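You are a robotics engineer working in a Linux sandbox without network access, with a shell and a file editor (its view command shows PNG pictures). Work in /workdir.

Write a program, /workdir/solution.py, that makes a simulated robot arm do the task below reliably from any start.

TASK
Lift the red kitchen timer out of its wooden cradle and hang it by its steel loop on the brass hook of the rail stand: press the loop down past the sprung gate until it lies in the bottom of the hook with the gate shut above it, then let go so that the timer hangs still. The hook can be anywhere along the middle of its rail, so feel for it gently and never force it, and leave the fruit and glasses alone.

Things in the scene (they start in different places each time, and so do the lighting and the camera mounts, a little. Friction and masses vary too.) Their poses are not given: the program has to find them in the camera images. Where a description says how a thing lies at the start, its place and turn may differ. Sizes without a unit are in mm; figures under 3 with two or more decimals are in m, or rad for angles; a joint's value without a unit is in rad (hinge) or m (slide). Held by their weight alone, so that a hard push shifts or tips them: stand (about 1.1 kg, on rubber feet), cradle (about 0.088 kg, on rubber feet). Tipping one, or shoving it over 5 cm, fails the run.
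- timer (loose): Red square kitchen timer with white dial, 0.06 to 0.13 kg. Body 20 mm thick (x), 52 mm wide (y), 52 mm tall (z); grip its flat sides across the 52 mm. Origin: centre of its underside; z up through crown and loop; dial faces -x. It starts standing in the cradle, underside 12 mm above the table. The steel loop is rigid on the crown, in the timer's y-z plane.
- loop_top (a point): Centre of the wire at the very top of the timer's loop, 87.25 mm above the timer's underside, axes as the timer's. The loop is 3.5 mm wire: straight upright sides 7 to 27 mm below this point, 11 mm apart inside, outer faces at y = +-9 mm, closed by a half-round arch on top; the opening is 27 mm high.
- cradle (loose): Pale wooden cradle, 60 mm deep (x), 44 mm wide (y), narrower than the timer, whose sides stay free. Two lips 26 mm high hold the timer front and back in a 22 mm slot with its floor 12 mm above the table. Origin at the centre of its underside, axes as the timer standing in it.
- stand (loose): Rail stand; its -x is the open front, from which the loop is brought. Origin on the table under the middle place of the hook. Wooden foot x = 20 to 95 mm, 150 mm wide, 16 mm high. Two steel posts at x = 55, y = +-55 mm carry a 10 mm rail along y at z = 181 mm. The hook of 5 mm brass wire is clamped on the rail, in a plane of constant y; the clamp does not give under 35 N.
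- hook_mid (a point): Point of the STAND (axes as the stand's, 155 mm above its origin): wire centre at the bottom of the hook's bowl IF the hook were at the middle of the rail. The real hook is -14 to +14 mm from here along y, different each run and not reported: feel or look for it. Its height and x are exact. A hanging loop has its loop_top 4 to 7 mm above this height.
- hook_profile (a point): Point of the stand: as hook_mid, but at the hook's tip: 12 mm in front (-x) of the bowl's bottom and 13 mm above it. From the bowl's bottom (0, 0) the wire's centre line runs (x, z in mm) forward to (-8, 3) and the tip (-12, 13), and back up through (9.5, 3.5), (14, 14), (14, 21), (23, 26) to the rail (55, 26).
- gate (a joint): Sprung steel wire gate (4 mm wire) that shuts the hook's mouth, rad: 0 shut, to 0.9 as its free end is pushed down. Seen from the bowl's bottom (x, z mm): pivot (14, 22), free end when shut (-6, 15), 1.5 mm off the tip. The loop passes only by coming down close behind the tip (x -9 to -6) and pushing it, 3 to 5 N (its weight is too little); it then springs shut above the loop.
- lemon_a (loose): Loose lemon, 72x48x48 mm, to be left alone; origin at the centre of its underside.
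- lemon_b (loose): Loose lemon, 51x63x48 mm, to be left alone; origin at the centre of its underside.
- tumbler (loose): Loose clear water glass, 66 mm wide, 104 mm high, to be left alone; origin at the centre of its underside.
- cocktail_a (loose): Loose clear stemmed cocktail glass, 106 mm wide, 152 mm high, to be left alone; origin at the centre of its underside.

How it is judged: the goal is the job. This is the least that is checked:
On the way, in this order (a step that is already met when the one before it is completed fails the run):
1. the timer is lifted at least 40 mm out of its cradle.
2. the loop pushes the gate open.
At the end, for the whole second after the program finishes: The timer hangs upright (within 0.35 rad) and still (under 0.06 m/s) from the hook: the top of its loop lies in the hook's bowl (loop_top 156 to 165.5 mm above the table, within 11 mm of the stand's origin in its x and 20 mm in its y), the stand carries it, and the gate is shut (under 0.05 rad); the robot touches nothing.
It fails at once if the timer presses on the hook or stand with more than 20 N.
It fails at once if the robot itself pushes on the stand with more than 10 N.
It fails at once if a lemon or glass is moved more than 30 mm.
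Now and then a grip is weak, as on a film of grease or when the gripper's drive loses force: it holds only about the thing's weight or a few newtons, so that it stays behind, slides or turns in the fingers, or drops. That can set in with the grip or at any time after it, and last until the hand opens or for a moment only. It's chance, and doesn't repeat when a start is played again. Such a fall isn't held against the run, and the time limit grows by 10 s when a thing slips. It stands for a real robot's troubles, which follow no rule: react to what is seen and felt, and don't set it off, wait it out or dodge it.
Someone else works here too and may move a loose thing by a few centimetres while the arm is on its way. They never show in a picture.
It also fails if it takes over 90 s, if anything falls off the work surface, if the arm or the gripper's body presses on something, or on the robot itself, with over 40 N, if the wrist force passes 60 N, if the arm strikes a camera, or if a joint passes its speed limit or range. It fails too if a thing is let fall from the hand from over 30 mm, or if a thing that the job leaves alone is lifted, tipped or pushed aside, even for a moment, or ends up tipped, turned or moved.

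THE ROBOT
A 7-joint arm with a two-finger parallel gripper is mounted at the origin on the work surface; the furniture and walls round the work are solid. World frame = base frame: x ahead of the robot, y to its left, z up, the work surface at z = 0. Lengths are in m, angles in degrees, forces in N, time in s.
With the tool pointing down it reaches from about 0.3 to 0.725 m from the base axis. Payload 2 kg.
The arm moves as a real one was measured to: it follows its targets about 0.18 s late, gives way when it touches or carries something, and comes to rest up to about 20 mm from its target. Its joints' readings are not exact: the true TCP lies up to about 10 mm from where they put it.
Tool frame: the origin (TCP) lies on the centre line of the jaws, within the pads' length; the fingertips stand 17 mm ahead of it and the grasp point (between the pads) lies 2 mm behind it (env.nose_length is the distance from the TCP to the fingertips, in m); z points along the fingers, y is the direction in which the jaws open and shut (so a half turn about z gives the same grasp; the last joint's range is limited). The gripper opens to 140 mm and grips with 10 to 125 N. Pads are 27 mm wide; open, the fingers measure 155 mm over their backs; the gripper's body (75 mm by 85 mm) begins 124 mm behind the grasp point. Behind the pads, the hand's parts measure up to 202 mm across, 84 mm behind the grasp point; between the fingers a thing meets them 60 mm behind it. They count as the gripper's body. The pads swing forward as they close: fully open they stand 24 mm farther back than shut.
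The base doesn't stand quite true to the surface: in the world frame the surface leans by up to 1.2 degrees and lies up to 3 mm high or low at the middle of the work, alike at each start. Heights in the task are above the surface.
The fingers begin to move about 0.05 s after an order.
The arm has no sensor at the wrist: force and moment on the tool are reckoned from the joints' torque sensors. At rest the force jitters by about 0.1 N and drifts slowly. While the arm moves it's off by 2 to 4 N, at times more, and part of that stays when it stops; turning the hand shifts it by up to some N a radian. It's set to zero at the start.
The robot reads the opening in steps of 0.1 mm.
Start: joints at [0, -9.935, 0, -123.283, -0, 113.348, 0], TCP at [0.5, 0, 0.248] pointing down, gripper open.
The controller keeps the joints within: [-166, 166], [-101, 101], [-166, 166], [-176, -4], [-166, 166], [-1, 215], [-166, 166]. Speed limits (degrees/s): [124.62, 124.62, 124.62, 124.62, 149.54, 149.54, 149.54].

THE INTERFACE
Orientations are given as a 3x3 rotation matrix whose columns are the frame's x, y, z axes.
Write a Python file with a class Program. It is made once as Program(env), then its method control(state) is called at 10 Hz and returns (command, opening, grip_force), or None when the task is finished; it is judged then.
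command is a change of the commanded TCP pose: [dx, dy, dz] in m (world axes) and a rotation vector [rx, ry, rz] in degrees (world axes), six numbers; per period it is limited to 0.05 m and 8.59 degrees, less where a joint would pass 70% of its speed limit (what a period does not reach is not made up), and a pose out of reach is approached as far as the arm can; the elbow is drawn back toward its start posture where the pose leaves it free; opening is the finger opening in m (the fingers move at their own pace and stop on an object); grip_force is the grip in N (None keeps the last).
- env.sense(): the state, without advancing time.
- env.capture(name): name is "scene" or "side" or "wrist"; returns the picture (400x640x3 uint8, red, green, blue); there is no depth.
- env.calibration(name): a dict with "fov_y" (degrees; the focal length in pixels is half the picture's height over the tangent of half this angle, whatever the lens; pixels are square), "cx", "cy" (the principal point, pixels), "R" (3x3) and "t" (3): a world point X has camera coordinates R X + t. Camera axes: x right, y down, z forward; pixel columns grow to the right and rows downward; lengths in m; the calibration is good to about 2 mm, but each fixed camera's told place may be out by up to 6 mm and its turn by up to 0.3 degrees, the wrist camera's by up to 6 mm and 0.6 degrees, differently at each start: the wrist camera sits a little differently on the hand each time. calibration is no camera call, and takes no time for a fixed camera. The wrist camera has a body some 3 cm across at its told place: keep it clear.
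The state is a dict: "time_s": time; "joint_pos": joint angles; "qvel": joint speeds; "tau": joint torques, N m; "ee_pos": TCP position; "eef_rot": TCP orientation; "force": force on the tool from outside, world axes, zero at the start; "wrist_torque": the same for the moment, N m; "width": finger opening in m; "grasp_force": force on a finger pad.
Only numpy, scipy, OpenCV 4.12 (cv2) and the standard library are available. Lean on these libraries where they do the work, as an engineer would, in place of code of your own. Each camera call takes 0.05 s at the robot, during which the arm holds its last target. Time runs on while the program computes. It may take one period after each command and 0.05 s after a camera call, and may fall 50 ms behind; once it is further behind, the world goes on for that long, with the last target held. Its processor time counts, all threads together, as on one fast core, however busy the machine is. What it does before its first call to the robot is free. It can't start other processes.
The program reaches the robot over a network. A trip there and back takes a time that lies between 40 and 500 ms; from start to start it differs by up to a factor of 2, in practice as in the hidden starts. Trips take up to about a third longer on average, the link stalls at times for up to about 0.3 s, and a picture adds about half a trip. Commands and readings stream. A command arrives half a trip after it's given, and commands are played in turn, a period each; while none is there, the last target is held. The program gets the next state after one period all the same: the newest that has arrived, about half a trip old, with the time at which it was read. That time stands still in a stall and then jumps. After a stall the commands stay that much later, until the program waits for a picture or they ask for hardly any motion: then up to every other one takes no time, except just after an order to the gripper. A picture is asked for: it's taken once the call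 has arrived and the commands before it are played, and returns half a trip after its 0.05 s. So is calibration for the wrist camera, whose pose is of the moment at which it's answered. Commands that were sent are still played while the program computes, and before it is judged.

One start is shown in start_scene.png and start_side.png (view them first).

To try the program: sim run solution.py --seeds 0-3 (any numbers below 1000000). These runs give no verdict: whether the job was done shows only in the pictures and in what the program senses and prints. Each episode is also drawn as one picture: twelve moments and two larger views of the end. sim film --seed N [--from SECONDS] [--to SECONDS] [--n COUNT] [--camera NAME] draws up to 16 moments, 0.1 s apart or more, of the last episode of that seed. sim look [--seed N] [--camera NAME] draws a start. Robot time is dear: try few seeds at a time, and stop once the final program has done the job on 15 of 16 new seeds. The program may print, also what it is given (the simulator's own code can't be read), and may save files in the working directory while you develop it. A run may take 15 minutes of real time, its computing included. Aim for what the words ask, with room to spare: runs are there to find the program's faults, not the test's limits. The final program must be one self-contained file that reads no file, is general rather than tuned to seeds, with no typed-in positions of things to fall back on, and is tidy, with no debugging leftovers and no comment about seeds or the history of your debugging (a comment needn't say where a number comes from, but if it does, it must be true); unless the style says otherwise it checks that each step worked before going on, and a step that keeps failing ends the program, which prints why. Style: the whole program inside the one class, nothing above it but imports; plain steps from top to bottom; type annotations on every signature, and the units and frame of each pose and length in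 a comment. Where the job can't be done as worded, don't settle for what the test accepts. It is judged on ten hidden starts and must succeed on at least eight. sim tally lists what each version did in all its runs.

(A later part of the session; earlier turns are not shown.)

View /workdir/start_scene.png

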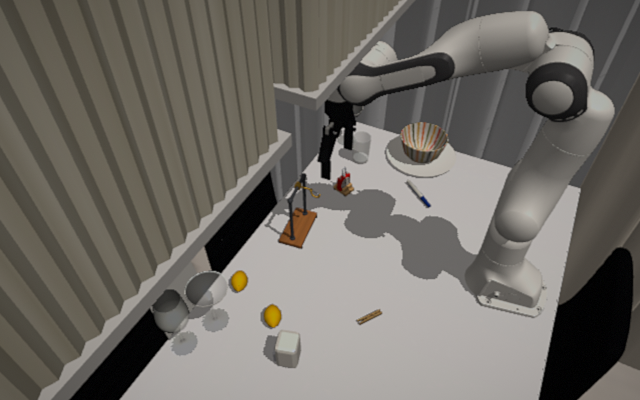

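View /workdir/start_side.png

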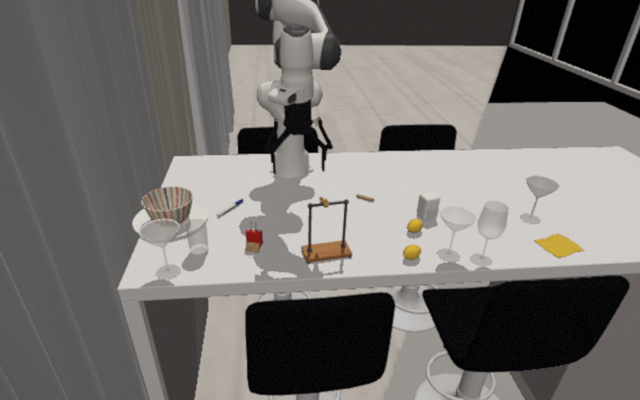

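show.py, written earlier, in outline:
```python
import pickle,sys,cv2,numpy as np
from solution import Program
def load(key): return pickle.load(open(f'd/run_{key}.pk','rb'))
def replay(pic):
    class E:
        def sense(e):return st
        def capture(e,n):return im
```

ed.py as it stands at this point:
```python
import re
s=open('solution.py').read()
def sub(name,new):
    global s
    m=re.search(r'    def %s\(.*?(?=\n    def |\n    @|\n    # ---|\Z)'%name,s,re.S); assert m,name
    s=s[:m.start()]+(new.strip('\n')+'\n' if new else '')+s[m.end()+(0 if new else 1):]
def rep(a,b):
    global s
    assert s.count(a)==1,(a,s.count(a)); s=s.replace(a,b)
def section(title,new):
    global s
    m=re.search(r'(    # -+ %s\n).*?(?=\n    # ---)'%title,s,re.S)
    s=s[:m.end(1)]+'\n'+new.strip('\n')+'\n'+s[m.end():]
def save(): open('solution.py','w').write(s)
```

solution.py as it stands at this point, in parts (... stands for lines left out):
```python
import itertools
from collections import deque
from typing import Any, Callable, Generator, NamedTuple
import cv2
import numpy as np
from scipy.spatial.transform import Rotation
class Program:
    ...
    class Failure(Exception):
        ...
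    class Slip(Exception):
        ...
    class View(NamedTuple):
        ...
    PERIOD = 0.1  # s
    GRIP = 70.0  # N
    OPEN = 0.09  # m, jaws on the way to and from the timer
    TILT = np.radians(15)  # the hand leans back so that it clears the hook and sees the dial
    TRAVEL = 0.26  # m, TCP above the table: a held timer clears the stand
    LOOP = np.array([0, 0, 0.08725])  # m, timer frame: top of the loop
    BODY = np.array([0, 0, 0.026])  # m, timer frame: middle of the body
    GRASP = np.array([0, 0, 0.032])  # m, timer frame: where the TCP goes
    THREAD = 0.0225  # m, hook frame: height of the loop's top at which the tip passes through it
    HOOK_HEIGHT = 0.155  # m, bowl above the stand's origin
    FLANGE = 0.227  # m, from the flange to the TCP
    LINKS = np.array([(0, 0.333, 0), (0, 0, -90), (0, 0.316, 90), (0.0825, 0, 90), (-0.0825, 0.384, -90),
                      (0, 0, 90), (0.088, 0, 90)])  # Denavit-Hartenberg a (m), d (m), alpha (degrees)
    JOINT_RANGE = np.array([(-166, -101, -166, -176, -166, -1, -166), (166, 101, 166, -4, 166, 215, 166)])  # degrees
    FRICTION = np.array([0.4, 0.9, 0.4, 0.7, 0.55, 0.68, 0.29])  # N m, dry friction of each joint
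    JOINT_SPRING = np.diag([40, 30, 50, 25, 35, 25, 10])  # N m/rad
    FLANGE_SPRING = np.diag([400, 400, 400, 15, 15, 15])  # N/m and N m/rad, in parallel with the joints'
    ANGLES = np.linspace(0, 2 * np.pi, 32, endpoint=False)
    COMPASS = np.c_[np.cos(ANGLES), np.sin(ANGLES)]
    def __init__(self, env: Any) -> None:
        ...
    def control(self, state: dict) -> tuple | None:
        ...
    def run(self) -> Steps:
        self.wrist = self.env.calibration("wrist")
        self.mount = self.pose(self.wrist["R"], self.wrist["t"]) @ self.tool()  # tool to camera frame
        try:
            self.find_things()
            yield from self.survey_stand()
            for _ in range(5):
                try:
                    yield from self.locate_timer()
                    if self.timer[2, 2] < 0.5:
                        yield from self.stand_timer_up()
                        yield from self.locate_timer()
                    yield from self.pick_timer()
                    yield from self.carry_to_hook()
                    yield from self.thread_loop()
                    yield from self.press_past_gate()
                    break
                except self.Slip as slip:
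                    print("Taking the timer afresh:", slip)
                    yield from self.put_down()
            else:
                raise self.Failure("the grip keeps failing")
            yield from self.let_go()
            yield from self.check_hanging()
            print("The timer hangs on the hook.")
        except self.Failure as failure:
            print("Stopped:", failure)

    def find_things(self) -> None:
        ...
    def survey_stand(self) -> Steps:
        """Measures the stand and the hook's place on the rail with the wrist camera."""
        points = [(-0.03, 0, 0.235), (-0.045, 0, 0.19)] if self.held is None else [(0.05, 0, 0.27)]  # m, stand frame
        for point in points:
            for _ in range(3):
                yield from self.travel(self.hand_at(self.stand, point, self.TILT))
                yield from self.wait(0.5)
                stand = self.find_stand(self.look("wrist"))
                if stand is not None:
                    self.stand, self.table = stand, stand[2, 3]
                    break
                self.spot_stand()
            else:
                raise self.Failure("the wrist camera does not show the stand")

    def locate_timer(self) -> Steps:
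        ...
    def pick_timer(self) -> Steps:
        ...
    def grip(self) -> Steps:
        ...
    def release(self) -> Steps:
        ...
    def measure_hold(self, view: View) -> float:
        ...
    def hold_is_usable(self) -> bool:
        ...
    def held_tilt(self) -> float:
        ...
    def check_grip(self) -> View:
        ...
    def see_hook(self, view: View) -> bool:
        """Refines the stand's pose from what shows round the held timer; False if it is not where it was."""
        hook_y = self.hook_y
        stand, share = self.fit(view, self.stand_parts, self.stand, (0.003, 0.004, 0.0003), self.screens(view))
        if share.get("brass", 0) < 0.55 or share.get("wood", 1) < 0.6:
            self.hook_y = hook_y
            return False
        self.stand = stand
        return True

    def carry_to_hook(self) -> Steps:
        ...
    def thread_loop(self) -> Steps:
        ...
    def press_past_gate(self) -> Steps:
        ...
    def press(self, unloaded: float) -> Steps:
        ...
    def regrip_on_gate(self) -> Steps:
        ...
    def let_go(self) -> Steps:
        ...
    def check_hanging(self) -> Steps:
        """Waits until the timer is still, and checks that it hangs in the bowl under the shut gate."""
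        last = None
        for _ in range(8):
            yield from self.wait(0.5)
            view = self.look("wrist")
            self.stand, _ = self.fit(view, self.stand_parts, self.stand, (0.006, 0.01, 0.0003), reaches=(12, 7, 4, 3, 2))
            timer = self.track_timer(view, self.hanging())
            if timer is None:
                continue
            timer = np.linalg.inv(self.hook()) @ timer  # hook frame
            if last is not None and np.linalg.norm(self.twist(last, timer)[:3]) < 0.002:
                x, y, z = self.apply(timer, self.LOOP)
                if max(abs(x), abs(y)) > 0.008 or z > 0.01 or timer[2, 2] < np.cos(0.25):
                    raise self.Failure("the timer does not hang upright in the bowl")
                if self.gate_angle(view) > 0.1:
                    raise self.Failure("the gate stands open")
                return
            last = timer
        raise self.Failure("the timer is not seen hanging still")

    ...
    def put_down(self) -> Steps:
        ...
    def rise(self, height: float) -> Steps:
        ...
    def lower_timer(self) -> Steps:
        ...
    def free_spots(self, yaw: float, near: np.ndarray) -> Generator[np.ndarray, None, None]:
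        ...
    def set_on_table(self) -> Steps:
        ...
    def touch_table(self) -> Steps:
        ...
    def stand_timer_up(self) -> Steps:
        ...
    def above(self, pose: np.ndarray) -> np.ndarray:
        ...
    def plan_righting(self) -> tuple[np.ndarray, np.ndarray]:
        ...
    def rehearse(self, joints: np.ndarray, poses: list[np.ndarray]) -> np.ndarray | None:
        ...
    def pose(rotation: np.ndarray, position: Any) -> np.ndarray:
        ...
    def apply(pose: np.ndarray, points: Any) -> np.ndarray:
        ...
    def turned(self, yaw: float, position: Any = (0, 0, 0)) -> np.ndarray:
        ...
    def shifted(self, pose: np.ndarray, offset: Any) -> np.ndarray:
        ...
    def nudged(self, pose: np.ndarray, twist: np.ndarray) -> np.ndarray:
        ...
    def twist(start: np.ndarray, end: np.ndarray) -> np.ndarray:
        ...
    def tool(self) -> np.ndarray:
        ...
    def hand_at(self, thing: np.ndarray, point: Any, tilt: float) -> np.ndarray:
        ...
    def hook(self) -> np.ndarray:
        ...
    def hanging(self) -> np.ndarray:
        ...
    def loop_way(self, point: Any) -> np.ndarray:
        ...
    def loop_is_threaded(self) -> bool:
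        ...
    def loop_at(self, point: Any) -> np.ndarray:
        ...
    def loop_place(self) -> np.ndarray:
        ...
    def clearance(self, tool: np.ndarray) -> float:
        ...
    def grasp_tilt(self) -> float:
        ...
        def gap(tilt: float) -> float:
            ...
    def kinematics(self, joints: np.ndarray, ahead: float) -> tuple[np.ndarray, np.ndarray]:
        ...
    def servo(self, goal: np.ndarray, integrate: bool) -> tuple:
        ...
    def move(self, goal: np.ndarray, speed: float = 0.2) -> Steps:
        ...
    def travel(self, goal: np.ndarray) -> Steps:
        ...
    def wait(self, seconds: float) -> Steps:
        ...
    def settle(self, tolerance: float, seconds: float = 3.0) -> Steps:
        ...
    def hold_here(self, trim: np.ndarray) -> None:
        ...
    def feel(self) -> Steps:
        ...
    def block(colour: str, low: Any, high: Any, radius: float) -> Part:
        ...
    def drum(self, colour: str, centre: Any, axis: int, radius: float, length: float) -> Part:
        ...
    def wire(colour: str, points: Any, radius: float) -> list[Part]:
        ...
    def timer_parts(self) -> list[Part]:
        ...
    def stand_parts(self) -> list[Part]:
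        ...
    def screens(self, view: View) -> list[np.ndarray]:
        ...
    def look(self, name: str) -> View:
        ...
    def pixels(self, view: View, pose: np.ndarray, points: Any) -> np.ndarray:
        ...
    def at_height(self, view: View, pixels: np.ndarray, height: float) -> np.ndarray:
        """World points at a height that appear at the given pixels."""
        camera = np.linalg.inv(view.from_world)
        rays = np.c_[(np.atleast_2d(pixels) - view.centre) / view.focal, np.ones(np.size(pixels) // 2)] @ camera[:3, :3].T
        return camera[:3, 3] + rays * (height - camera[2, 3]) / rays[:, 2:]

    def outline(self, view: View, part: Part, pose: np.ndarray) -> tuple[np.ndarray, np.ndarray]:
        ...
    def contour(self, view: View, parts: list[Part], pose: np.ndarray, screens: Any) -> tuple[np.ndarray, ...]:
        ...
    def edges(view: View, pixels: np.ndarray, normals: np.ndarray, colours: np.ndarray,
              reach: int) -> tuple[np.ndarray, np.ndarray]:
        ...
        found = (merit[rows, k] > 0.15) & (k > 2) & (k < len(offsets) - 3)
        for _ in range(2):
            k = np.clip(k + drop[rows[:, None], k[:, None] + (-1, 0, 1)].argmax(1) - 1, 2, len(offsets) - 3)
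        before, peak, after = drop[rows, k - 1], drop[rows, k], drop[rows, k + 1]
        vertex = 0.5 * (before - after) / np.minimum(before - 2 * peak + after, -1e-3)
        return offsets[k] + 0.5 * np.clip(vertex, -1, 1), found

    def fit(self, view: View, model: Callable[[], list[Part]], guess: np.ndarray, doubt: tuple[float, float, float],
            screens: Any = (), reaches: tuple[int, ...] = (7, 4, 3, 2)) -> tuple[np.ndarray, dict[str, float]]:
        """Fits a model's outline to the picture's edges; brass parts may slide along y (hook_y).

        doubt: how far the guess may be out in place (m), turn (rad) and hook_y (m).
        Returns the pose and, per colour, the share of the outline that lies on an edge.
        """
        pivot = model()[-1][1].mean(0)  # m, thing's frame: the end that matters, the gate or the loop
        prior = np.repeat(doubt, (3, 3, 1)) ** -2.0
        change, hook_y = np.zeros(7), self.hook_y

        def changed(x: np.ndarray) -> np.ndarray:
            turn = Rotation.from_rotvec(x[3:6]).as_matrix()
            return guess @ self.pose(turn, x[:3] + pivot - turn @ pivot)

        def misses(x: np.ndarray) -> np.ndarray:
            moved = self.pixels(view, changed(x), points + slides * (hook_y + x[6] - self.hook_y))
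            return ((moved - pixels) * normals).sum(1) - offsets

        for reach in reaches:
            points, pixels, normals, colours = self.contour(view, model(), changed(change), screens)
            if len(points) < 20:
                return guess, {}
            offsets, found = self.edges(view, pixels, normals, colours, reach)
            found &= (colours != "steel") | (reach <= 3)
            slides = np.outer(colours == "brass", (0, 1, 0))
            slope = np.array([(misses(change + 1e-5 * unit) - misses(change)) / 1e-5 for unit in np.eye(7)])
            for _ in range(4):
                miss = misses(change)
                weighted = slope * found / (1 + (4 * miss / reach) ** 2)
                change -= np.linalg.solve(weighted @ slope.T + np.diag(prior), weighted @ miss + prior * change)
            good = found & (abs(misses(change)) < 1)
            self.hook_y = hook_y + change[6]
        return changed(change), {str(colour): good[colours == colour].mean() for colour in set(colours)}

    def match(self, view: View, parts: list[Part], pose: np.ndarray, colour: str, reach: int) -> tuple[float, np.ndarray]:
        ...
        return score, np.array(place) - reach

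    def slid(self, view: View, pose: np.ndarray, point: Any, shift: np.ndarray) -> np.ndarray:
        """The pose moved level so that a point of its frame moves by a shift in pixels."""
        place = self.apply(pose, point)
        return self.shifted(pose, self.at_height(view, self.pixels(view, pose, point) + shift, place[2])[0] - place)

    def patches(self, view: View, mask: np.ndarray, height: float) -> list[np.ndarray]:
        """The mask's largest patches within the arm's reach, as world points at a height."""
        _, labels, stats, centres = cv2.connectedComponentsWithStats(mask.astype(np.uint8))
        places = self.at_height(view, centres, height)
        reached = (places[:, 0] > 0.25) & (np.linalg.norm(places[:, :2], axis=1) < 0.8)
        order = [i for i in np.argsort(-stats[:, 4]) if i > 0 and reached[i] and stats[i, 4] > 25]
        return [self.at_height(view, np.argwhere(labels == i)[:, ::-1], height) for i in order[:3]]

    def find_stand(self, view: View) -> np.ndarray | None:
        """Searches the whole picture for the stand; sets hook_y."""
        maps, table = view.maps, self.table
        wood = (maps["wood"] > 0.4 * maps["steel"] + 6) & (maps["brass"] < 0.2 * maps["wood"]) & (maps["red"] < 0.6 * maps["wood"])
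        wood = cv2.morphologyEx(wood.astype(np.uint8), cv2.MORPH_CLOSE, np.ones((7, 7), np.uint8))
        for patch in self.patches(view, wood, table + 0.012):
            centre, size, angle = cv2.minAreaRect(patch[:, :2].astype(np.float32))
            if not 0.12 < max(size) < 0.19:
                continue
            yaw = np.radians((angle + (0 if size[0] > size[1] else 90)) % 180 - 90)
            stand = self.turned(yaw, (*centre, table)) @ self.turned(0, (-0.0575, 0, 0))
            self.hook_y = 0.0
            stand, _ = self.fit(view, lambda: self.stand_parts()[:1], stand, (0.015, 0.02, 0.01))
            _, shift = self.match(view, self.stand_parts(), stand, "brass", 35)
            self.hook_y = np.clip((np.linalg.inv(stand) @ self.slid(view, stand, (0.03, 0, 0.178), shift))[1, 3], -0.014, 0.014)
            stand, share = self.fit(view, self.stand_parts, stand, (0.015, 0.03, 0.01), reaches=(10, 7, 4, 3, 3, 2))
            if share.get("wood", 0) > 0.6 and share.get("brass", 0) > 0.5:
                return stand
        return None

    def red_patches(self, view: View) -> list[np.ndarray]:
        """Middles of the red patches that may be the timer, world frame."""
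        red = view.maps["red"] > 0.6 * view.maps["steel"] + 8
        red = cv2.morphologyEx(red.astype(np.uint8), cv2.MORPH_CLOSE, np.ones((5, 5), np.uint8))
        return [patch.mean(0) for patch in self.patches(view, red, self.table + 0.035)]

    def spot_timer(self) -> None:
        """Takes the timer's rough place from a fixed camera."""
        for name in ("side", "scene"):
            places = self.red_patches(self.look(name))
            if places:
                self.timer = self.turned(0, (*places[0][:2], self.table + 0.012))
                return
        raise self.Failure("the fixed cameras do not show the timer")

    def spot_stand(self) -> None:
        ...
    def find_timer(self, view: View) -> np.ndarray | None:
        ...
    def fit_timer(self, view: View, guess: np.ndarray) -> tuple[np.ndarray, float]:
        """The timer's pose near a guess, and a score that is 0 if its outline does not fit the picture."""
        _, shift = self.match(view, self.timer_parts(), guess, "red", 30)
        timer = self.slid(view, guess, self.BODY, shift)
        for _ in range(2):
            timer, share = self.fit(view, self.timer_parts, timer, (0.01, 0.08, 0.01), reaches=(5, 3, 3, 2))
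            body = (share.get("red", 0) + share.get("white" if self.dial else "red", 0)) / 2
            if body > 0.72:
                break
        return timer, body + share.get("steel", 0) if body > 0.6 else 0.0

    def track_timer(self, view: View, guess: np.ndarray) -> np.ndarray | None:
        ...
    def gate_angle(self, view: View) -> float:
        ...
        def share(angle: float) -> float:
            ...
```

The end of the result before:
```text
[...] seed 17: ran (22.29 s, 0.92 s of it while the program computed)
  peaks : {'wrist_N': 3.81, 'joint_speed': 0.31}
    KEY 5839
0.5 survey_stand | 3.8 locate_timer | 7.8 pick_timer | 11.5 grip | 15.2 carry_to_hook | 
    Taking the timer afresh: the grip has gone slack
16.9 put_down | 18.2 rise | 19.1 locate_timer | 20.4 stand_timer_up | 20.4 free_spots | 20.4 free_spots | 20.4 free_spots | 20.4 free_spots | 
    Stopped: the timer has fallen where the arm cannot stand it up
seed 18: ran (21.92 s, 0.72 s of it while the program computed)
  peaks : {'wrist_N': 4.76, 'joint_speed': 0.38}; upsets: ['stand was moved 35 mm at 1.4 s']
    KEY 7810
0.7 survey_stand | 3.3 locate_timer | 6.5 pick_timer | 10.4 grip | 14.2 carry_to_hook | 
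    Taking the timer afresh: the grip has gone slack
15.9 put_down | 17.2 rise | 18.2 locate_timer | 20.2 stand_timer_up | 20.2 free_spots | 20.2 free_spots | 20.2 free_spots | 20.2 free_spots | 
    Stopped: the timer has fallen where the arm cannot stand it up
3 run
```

```bash
cd /workdir; cat d/out_14-15.txt | head -40; python3 - <<'E'
from show import *
O=[]
for key,i in (('6781',2),('6640',2),('6640',4)):
    log,pics,fits=load(key);P,v=replay(pics[i]);maps=v.maps
    wood = (maps["wood"] > 0.4 * maps["steel"] + 6) & (maps["brass"] < 0.2 * maps["wood"]) & (maps["red"] < 0.6 * maps["wood"])
    O.append(np.vstack([pics[i][1][...,::-1],np.dstack([wood*255]*3).astype(np.uint8)]))
    w=cv2.morphologyEx(wood.astype(np.uint8), cv2.MORPH_CLOSE, np.ones((7, 7), np.uint8))
    print([cv2.minAreaRect(p[:,:2].astype(np.float32)) for p in P.patches(v,w,.012)])
cv2.imwrite('d/m.png',np.hstack(O))
E
```

View /workdir/d/m.png

```text
seed 14: ran (6.32 s, 0.05 s of it while the program computed)
  peaks (forces smoothed over 0.04 s; joint_speed as a share of its limit): {'wrist_N': 1.69, 'joint_speed': 0.21}
  printed:
    KEY 6781
      0.6 #1 stand [503.  188.2 147. ] [-0.1  0.1  7.3] hy 4.3 br0.63 st0.94 wo0.97  w140.0 g0
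    >> 0.6 survey_stand
      2.5 #3 stand [503.1 187.6 147.1] [0.1 0.1 7.6] hy 4.1 br0.65 st0.96 wo0.95  w140.0 g0
      3.7 #5 stand [502.9 187.5 146.8] [0.2 0.1 7.5] hy 3.8 br0.58 st0.96 wo0.95  w140.0 g0
      4.9 #7 stand [502.9 187.7 146.8] [0.2 0.2 7.5] hy 4.0 br0.66 st0.95 wo0.95  w140.0 g0
    Stopped: the wrist camera does not show the stand
seed 15: ran (6.33 s, 0.19 s of it while the program computed)
  peaks (forces smoothed over 0.04 s; joint_speed as a share of its limit): {'wrist_N': 1.77, 'joint_speed': 0.26}
  printed:
    KEY 6640
      0.5 #1 stand [ 455.3 -206.   147.1] [-0.3 -0.2 -4.5] hy -0.3 br0.71 st0.98 wo1.00  w140.0 g0
    >> 0.5 survey_stand
      2.3 #2 stand [ 499.2 -214.3  172.4] [ 1.   4.7 -4.8] hy 6.9 br0.39 st0.40 wo0.97  w140.0 g0
      2.5 #3 stand [ 455.3 -206.1  147.2] [-0.3 -0.1 -4.4] hy -0.3 br0.75 st0.98 wo1.00  w140.0 g0
      3.5 #4 stand [ 498.5 -216.4  171.9] [ 0.9  4.7 -4.9] hy 7.0 br0.34 st0.40 wo0.98  w140.0 g0
      3.5 #4 stand [ 329.1 -574.8  149.6] [-0.5 -1.7 14.3] hy 0.0 st0.64 wo0.30  w140.0 g0
      3.5 #4 stand [ 411.3 -573.4  140.2] [ 2.4  0.8 39. ] hy 0.0 st0.14 wo0.27  w140.0 g0
      3.8 #5 stand [ 454.8 -206.4  146.9] [-0.3 -0.2 -4.4] hy -0.7 br0.75 st0.98 wo1.00  w140.0 g0
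      4.7 #6 stand [ 498.8 -217.1  171.8] [ 0.9  4.9 -5.1] hy 7.1 br0.36 st0.41 wo0.98  w140.0 g0
      4.7 #6 stand [ 331.1 -579.6  143. ] [-1.7 -1.1 14.9] hy 0.0 st0.61 wo0.32  w140.0 g0
      5.0 #7 stand [ 455. -206.  147.] [-0.3 -0.2 -4.4] hy -0.2 br0.71 st0.98 wo1.00  w140.0 g0
    Stopped: the wrist camera does not show the stand
seed 14 drawn, picture: /workdir/pics/film_21_14.png
seed 15 drawn, picture: /workdir/pics/film_21_15.png
2 run
[((0.5886171460151672, 0.1626332849264145), (0.07271192222833633, 0.08558478951454163), 6.935995101928711), ((0.6093922257423401, 0.2502436637878418), (0.01379627175629139, 0.02010677196085453), 6.935599327087402)]
[((0.5542951226234436, -0.22284264862537384), (0.15561042726039886, 0.08617398887872696), 84.54264831542969), ((0.3963153660297394, -0.5540035367012024), (0.009254485368728638, 0.11838782578706741), 16.564023971557617), ((0.44780251383781433, -0.5268372893333435), (0.011463659815490246, 0.11626673489809036), 35.15920639038086)]
[((0.5488206744194031, -0.2249232828617096), (0.15555202960968018, 0.07749803364276886), 84.27580261230469), ((0.3938620686531067, -0.553994357585907), (0.009485578164458275, 0.12992870807647705), 16.75766944885254), ((0.44534245133399963, -0.5282008051872253), (0.011185487732291222, 0.12027048319578171), 35.32833480834961)]
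```

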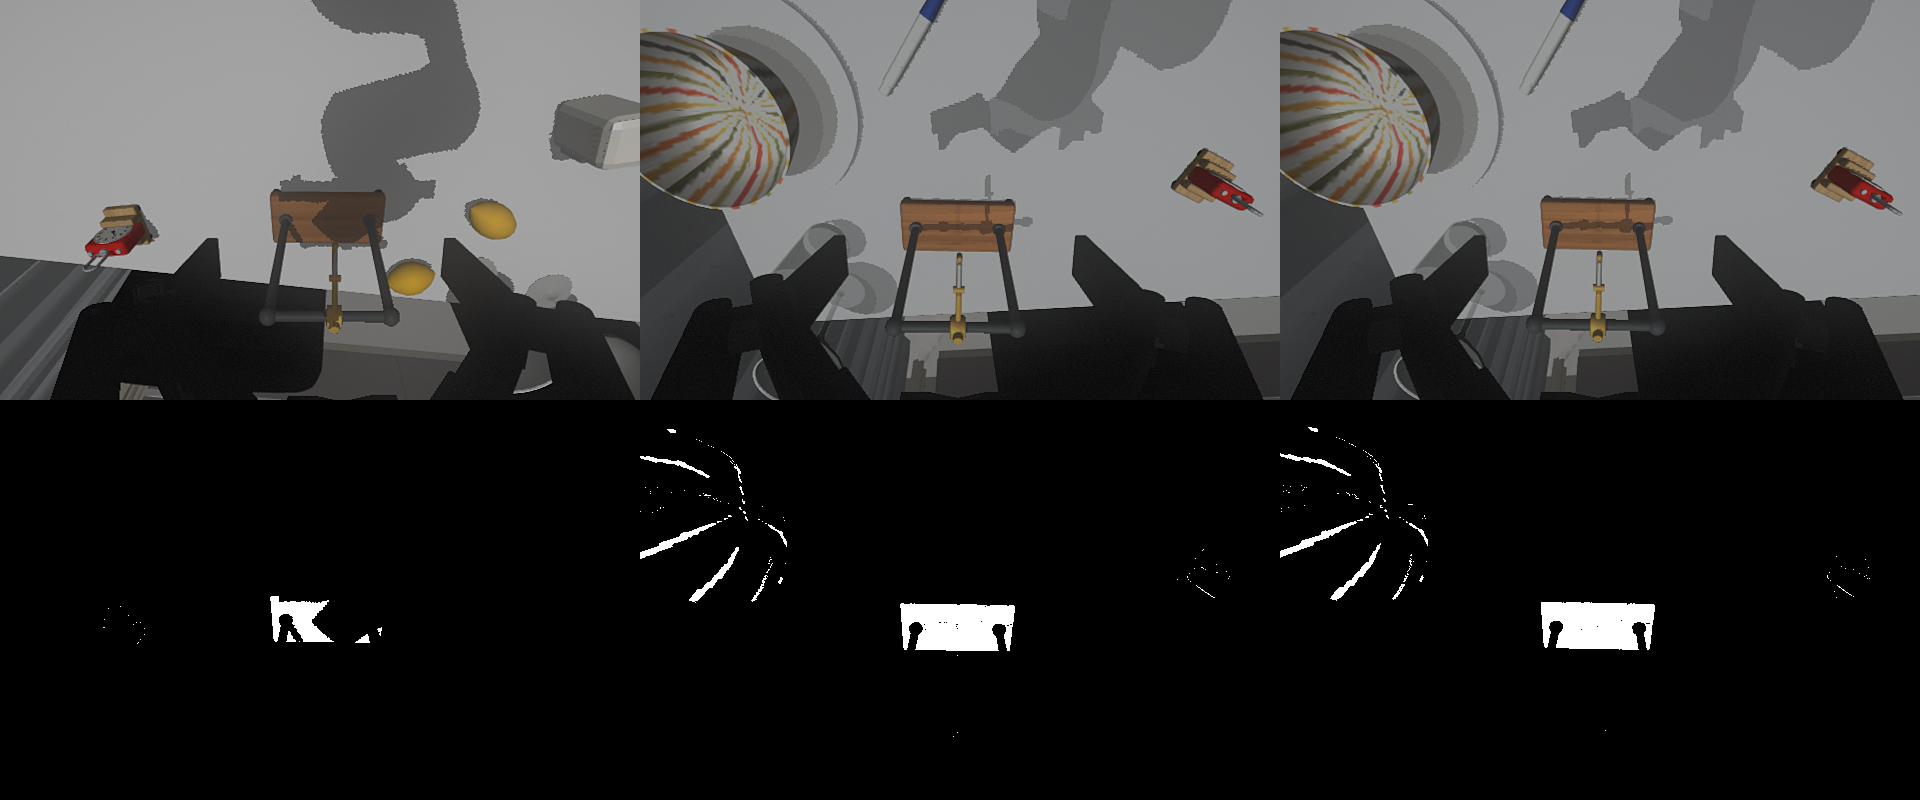

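```bash
cd /workdir; python3 - <<'E'
from ed import *
sub('find_stand','''
    def find_stand(self, view: View) -> np.ndarray | None:
        """Searches the whole picture for the stand, first by its foot, then by its hook; sets hook_y."""
        maps, foot = view.maps, self.stand_parts()[:1]
        wood = (maps["wood"] > 0.3 * maps["steel"] + 5) & (maps["brass"] < 0.2 * maps["wood"])
        for place in self.patches(view, wood & (maps["red"] < 0.6 * maps["wood"]), self.table + 0.012):
            guesses = [self.turned(yaw, (*place[:2], self.table)) @ self.turned(0, (-0.0575, 0, 0))
                       for yaw in np.radians(np.arange(-42, 43, 6))]
            guess = max(guesses, key=lambda pose: self.match(view, foot, pose, "wood", 45)[0])
            guess = self.slid(view, guess, (0.0575, 0, 0.01), self.match(view, foot, guess, "wood", 45)[1])
            guess, _ = self.fit(view, lambda: foot, guess, (0.015, 0.001, 0.1, 0.01))
            self.hook_y, middle = 0.0, np.array([0.04, 0, 0.18])  # m, stand frame: middle of the brass parts
            shift = self.match(view, self.stand_parts(), guess, "brass", 35)[1]
            x, y, _ = (np.linalg.inv(guess) @ self.slid(view, guess, middle, shift))[:3, 3]
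            self.hook_y = np.clip(y, -0.014, 0.014)
            guess = guess @ self.turned(0, (x / 2, 0, 0))
            stand, share = self.fit(view, self.stand_parts, guess, (0.015, 0.02, 0.05, 0.01), reaches=(10, 7, 4, 3, 3, 2))
            if share.get("wood", 0) > 0.6 and share.get("brass", 0) + share.get("steel", 0) > 1.1:
                return stand
        return None
''')
sub('patches','''
    def patches(self, view: View, mask: np.ndarray, height: float) -> list[np.ndarray]:
        """Middles of the mask's largest solid patches within the arm's reach, as world points at a height."""
        solid = cv2.morphologyEx(mask.astype(np.uint8), cv2.MORPH_OPEN, np.ones((3, 3), np.uint8))
        solid = cv2.morphologyEx(solid, cv2.MORPH_CLOSE, np.ones((5, 5), np.uint8))
        _, _, stats, centres = cv2.connectedComponentsWithStats(solid)
        places, areas = self.at_height(view, centres[1:], height), stats[1:, cv2.CC_STAT_AREA]
        wanted = (places[:, 0] > 0.25) & (np.linalg.norm(places[:, :2], axis=1) < 0.8) & (areas > 25)
        return [places[i] for i in np.argsort(-areas) if wanted[i]][:3]
''')
sub('red_patches','''
    def red_patches(self, view: View) -> list[np.ndarray]:
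        """Middles of the red patches that may be the timer, world frame."""
        return self.patches(view, view.maps["red"] > 0.45 * view.maps["steel"] + 6, self.table + 0.03)
''')
rep("doubt: tuple[float, float, float],","doubt: tuple[float, ...],")
rep("in place (m), turn (rad) and hook_y (m).","in place (m), tilt (rad), turn about its z (rad) and hook_y (m).")
rep("(3, 3, 1))","(3, 2, 1, 1))")
rep("(0.003, 0.004, 0.0003)","(0.003, 0.004, 0.008, 0.0003)")
rep("(0.006, 0.01, 0.0003)","(0.006, 0.01, 0.01, 0.0003)")
rep("(0.01, 0.08, 0.01)","(0.01, 0.08, 0.08, 0.01)")
rep("""        rays = np.c_[(np.atleast_2d(pixels) - view.centre) / view.focal, np.ones(np.size(pixels) // 2)] @ camera[:3, :3].T
""","""        rays = np.c_[(pixels - view.centre) / view.focal, np.ones(len(pixels))] @ camera[:3, :3].T
""")
rep("self.pixels(view, pose, point) + shift","self.pixels(view, pose, [point]) + shift")
save()
E
cat > reg.py <<'E'
from show import *
import glob
from multiprocessing import Pool
def one(f):
    log,pics,fits=pickle.load(open(f,'rb'));out=[];n=0
    for i,pic in enumerate(pics):
        ph=pic[4]
        if not((pic[0]!='wrist' and i<2) or ph in('survey_stand','locate_timer') and pic[3]['time_s']<10 and pic[0]=='wrist' or ph=='survey_stand'):continue
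        ref=None
        for gain,haze in ((1,0),(.55,0),(.7,35),(1.4,0)):
            im=np.clip(pic[1]*float(gain)+haze+np.random.default_rng(0).normal(0,1.5,pic[1].shape),0,255).astype(np.uint8)
            P,v=replay((pic[0],im)+pic[2:]);P.table=P.table or 0.;P.hook_y=0;res=[];n+=1
            if ph!='locate_timer':
                T=P.find_stand(v);res.append(None if T is None else P.apply(T,(0,P.hook_y,.155)))
            else:
                T=P.find_timer(v);res.append(None if T is None or not P.dial else P.apply(T,P.LOOP))
            if pic[0]!='wrist':
                r=P.red_patches(v);res.append(r[0] if r else None)
            if ref is None:ref=res
            for k,(a,b) in enumerate(zip(res,ref)):
                if a is None or (b is not None and np.linalg.norm(a-b)>(.003 if pic[0]=='wrist' else .015)):out.append((f[6:10],i,pic[0],ph,gain,haze,k,None if a is None else (a-b)*1e3))
    return n,out
if __name__=='__main__':
    R=Pool(4).map(one,sorted(glob.glob('d/run_*.pk')));print(sum(r[0] for r in R))
    for r in R:
        for o in r[1]:print(o)
E
OMP_NUM_THREADS=1 python3 reg.py; grep -v feel d/out_16-18.txt | cut -c1-150 | awk '/put_down/{p=1}/KEY/{p=0}p' | grep -v 'wh0.[0-4]\|re0.[0-5]' | head -90
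```

```text
364
('1138', 0, 'side', '', 0.7, 35, 1, array([-22.8,  -1. ,   0. ]))
('1138', 0, 'side', '', 1.4, 0, 0, None)
('1279', 0, 'side', '', 1, 0, 1, None)
('1279', 0, 'side', '', 0.55, 0, 1, None)
('1279', 0, 'side', '', 0.7, 35, 0, None)
('1279', 0, 'side', '', 0.7, 35, 1, None)
('1279', 0, 'side', '', 1.4, 0, 1, None)
('1279', 1, 'scene', '', 1, 0, 1, None)
('1279', 1, 'scene', '', 0.55, 0, 1, None)
('1279', 1, 'scene', '', 0.7, 35, 1, None)
('1279', 1, 'scene', '', 1.4, 0, 0, None)
('1279', 1, 'scene', '', 1.4, 0, 1, None)
('2163', 0, 'side', '', 0.7, 35, 0, None)
('2163', 0, 'side', '', 0.7, 35, 1, None)
('5995', 0, 'side', '', 1, 0, 1, None)
('5995', 0, 'side', '', 0.55, 0, 1, None)
('5995', 0, 'side', '', 0.7, 35, 1, None)
('5995', 1, 'scene', '', 1, 0, 0, None)
('5995', 1, 'scene', '', 0.55, 0, 0, None)
('5995', 1, 'scene', '', 0.7, 35, 0, None)
('5995', 1, 'scene', '', 0.7, 35, 1, None)
('5995', 1, 'scene', '', 1.4, 0, 0, None)
('6640', 2, 'wrist', 'survey_stand', 0.55, 0, 0, array([ 17.8,  -1.7, -14.7]))
('6640', 3, 'side', 'survey_stand', 1.4, 0, 0, None)
('6640', 4, 'wrist', 'survey_stand', 0.55, 0, 0, array([ 18.4,  -1.8, -15.1]))
('6640', 5, 'side', 'survey_stand', 1.4, 0, 0, None)
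('6640', 6, 'wrist', 'survey_stand', 0.55, 0, 0, array([ 18.6,  -1.9, -15.3]))
('6781', 0, 'side', '', 1.4, 0, 0, None)
('6781', 1, 'side', '', 1.4, 0, 0, None)
('6781', 3, 'side', 'survey_stand', 1.4, 0, 0, None)
('7194', 0, 'side', '', 0.7, 35, 1, None)
('7194', 0, 'side', '', 1.4, 0, 0, None)
('7194', 1, 'scene', '', 1.4, 0, 0, None)
('7560', 2, 'wrist', 'survey_stand', 0.55, 0, 0, None)
('7560', 2, 'wrist', 'survey_stand', 0.7, 35, 0, None)
('7560', 6, 'wrist', 'survey_stand', 0.55, 0, 0, None)
('7560', 7, 'wrist', 'survey_stand', 0.55, 0, 0, None)
    >> 20.3 put_down
    >> 21.7 rise
    >> 22.8 locate_timer
    >> 25.1 stand_timer_up
    >> 25.1 free_spots
    >> 25.1 free_spots
    >> 25.1 free_spots
    >> 25.1 free_spots
    >> 25.1 rise
    Taking the timer afresh: it no longer lies where it did
    >> 30.4 put_down
    >> 31.2 rise
    >> 32.5 locate_timer
    >> 35.6 stand_timer_up
    >> 35.6 free_spots
    >> 35.6 free_spots
    >> 35.6 free_spots
    >> 35.6 free_spots
    >> 35.6 rise
    >> 41.6 touch_table
    >> 44.4 grip
    >> 45.9 rise
    >> 53.2 set_on_table
    >> 54.6 touch_table
    >> 57.7 rise
    >> 59.6 locate_timer
    >> 61.8 pick_timer
    >> 67.4 grip
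    >> 71.4 carry_to_hook
      75.8 #29 stand [514.  -32.3 170.9] [ 0.2  0.1 15.2] hy 5.5 br0.90 st0.71 wo1.00 [-61.2   0.9  39.9] w49.5 g73
    >> 75.8 thread_loop
      78.5 #30 stand [513.7 -31.6 169.7] [ 0.2  0.3 15.2] hy 5.5 br0.80 wo0.99 [-23.7   0.2  22.3] w49.5 g73
      80.9 #31 stand [513.9 -31.1 169.3] [ 0.1  0.5 15.2] hy 5.5 br0.91 st1.00 wo1.00 [-6.5 -0.1 22.7] w49.5 g73
    >> 80.9 press_past_gate
    >> 81.2 press
      84.9 #32 stand [513.8 -31.  169.2] [ 0.2  0.5 15.2] hy 5.5 br0.62 wo1.00 [-2.2  0.2  3.9] w49.5 g73
      87.6 #33 stand [513.7 -31.1 169.3] [ 0.2  0.5 15.3] hy 5.5 br0.62 wo1.00 [-1.1  0.1  5.6] w49.5 g73
    >> 87.6 let_go
seed 17: ran (22.29 s, 0.92 s of it while the program computed)
  peaks (forces smoothed over 0.04 s; joint_speed as a share of its limit): {'wrist_N': 3.81, 'joint_speed': 0.31}
  printed:
    >> 16.9 put_down
    >> 18.2 rise
    >> 19.1 locate_timer
    >> 20.4 stand_timer_up
    >> 20.4 free_spots
    >> 20.4 free_spots
    >> 20.4 free_spots
    >> 20.4 free_spots
    Stopped: the timer has fallen where the arm cannot stand it up
seed 18: ran (21.92 s, 0.72 s of it while the program computed)
  peaks (forces smoothed over 0.04 s; joint_speed as a share of its limit): {'wrist_N': 4.76, 'joint_speed': 0.38}; upsets: ['stand was moved 35 mm at
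  printed:
    >> 15.9 put_down
    >> 17.2 rise
    >> 18.2 locate_timer
      20.2 #12 timer [ 649.4 -193.3   27.5] [-17.   89.5   6. ] hy 11.5 re1.00 st0.18 wh0.79  w90.0 g0
      20.2 #12 timer [ 537.3 -240.6   28.2] [   4.2   89.1 -153. ] hy 11.5 re1.00 st0.00 wh0.82  w90.0 g0
      20.2 #12 timer [ 616.8 -273.1   28. ] [-22.2  89.1 -89.7] hy 11.5 re1.00 st0.94 wh0.79  w90.0 g0
      20.2 #12 timer [ 570.1 -161.    27.4] [ 15.5  89.5 128.2] hy 11.5 re1.00 st0.00 wh0.86  w90.0 g0
      20.2 #12 timer [ 649.4 -193.4   27.7] [20.4 89.5 43.2] hy 11.5 re1.00 st0.18 wh0.79  w90.0 g0
      20.2 #12 timer [ 570.3 -160.9   27.3] [ 21.5  89.6 134. ] hy 11.5 re1.00 st0.00 wh0.87  w90.0 g0
      20.2 #12 timer [ 616.7 -273.2   28. ] [-16.8  89.  -84.3] hy 11.5 re1.00 st0.94 wh0.80  w90.0 g0
      20.2 #12 timer [ 537.2 -240.4   28.3] [  13.8   89.  -143.6] hy 11.5 re1.00 st0.00 wh0.82  w90.0 g0
    >> 20.2 stand_timer_up
    >> 20.2 free_spots
    >> 20.2 free_spots
    >> 20.2 free_spots
    >> 20.2 free_spots
    Stopped: the timer has fallen where the arm cannot stand it up
seed 16 drawn, picture: /workdir/pics/film_24_16.png
seed 17 drawn, picture: /workdir/pics/film_24_17.png
seed 18 drawn, picture: /workdir/pics/film_24_18.png
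3 run
```

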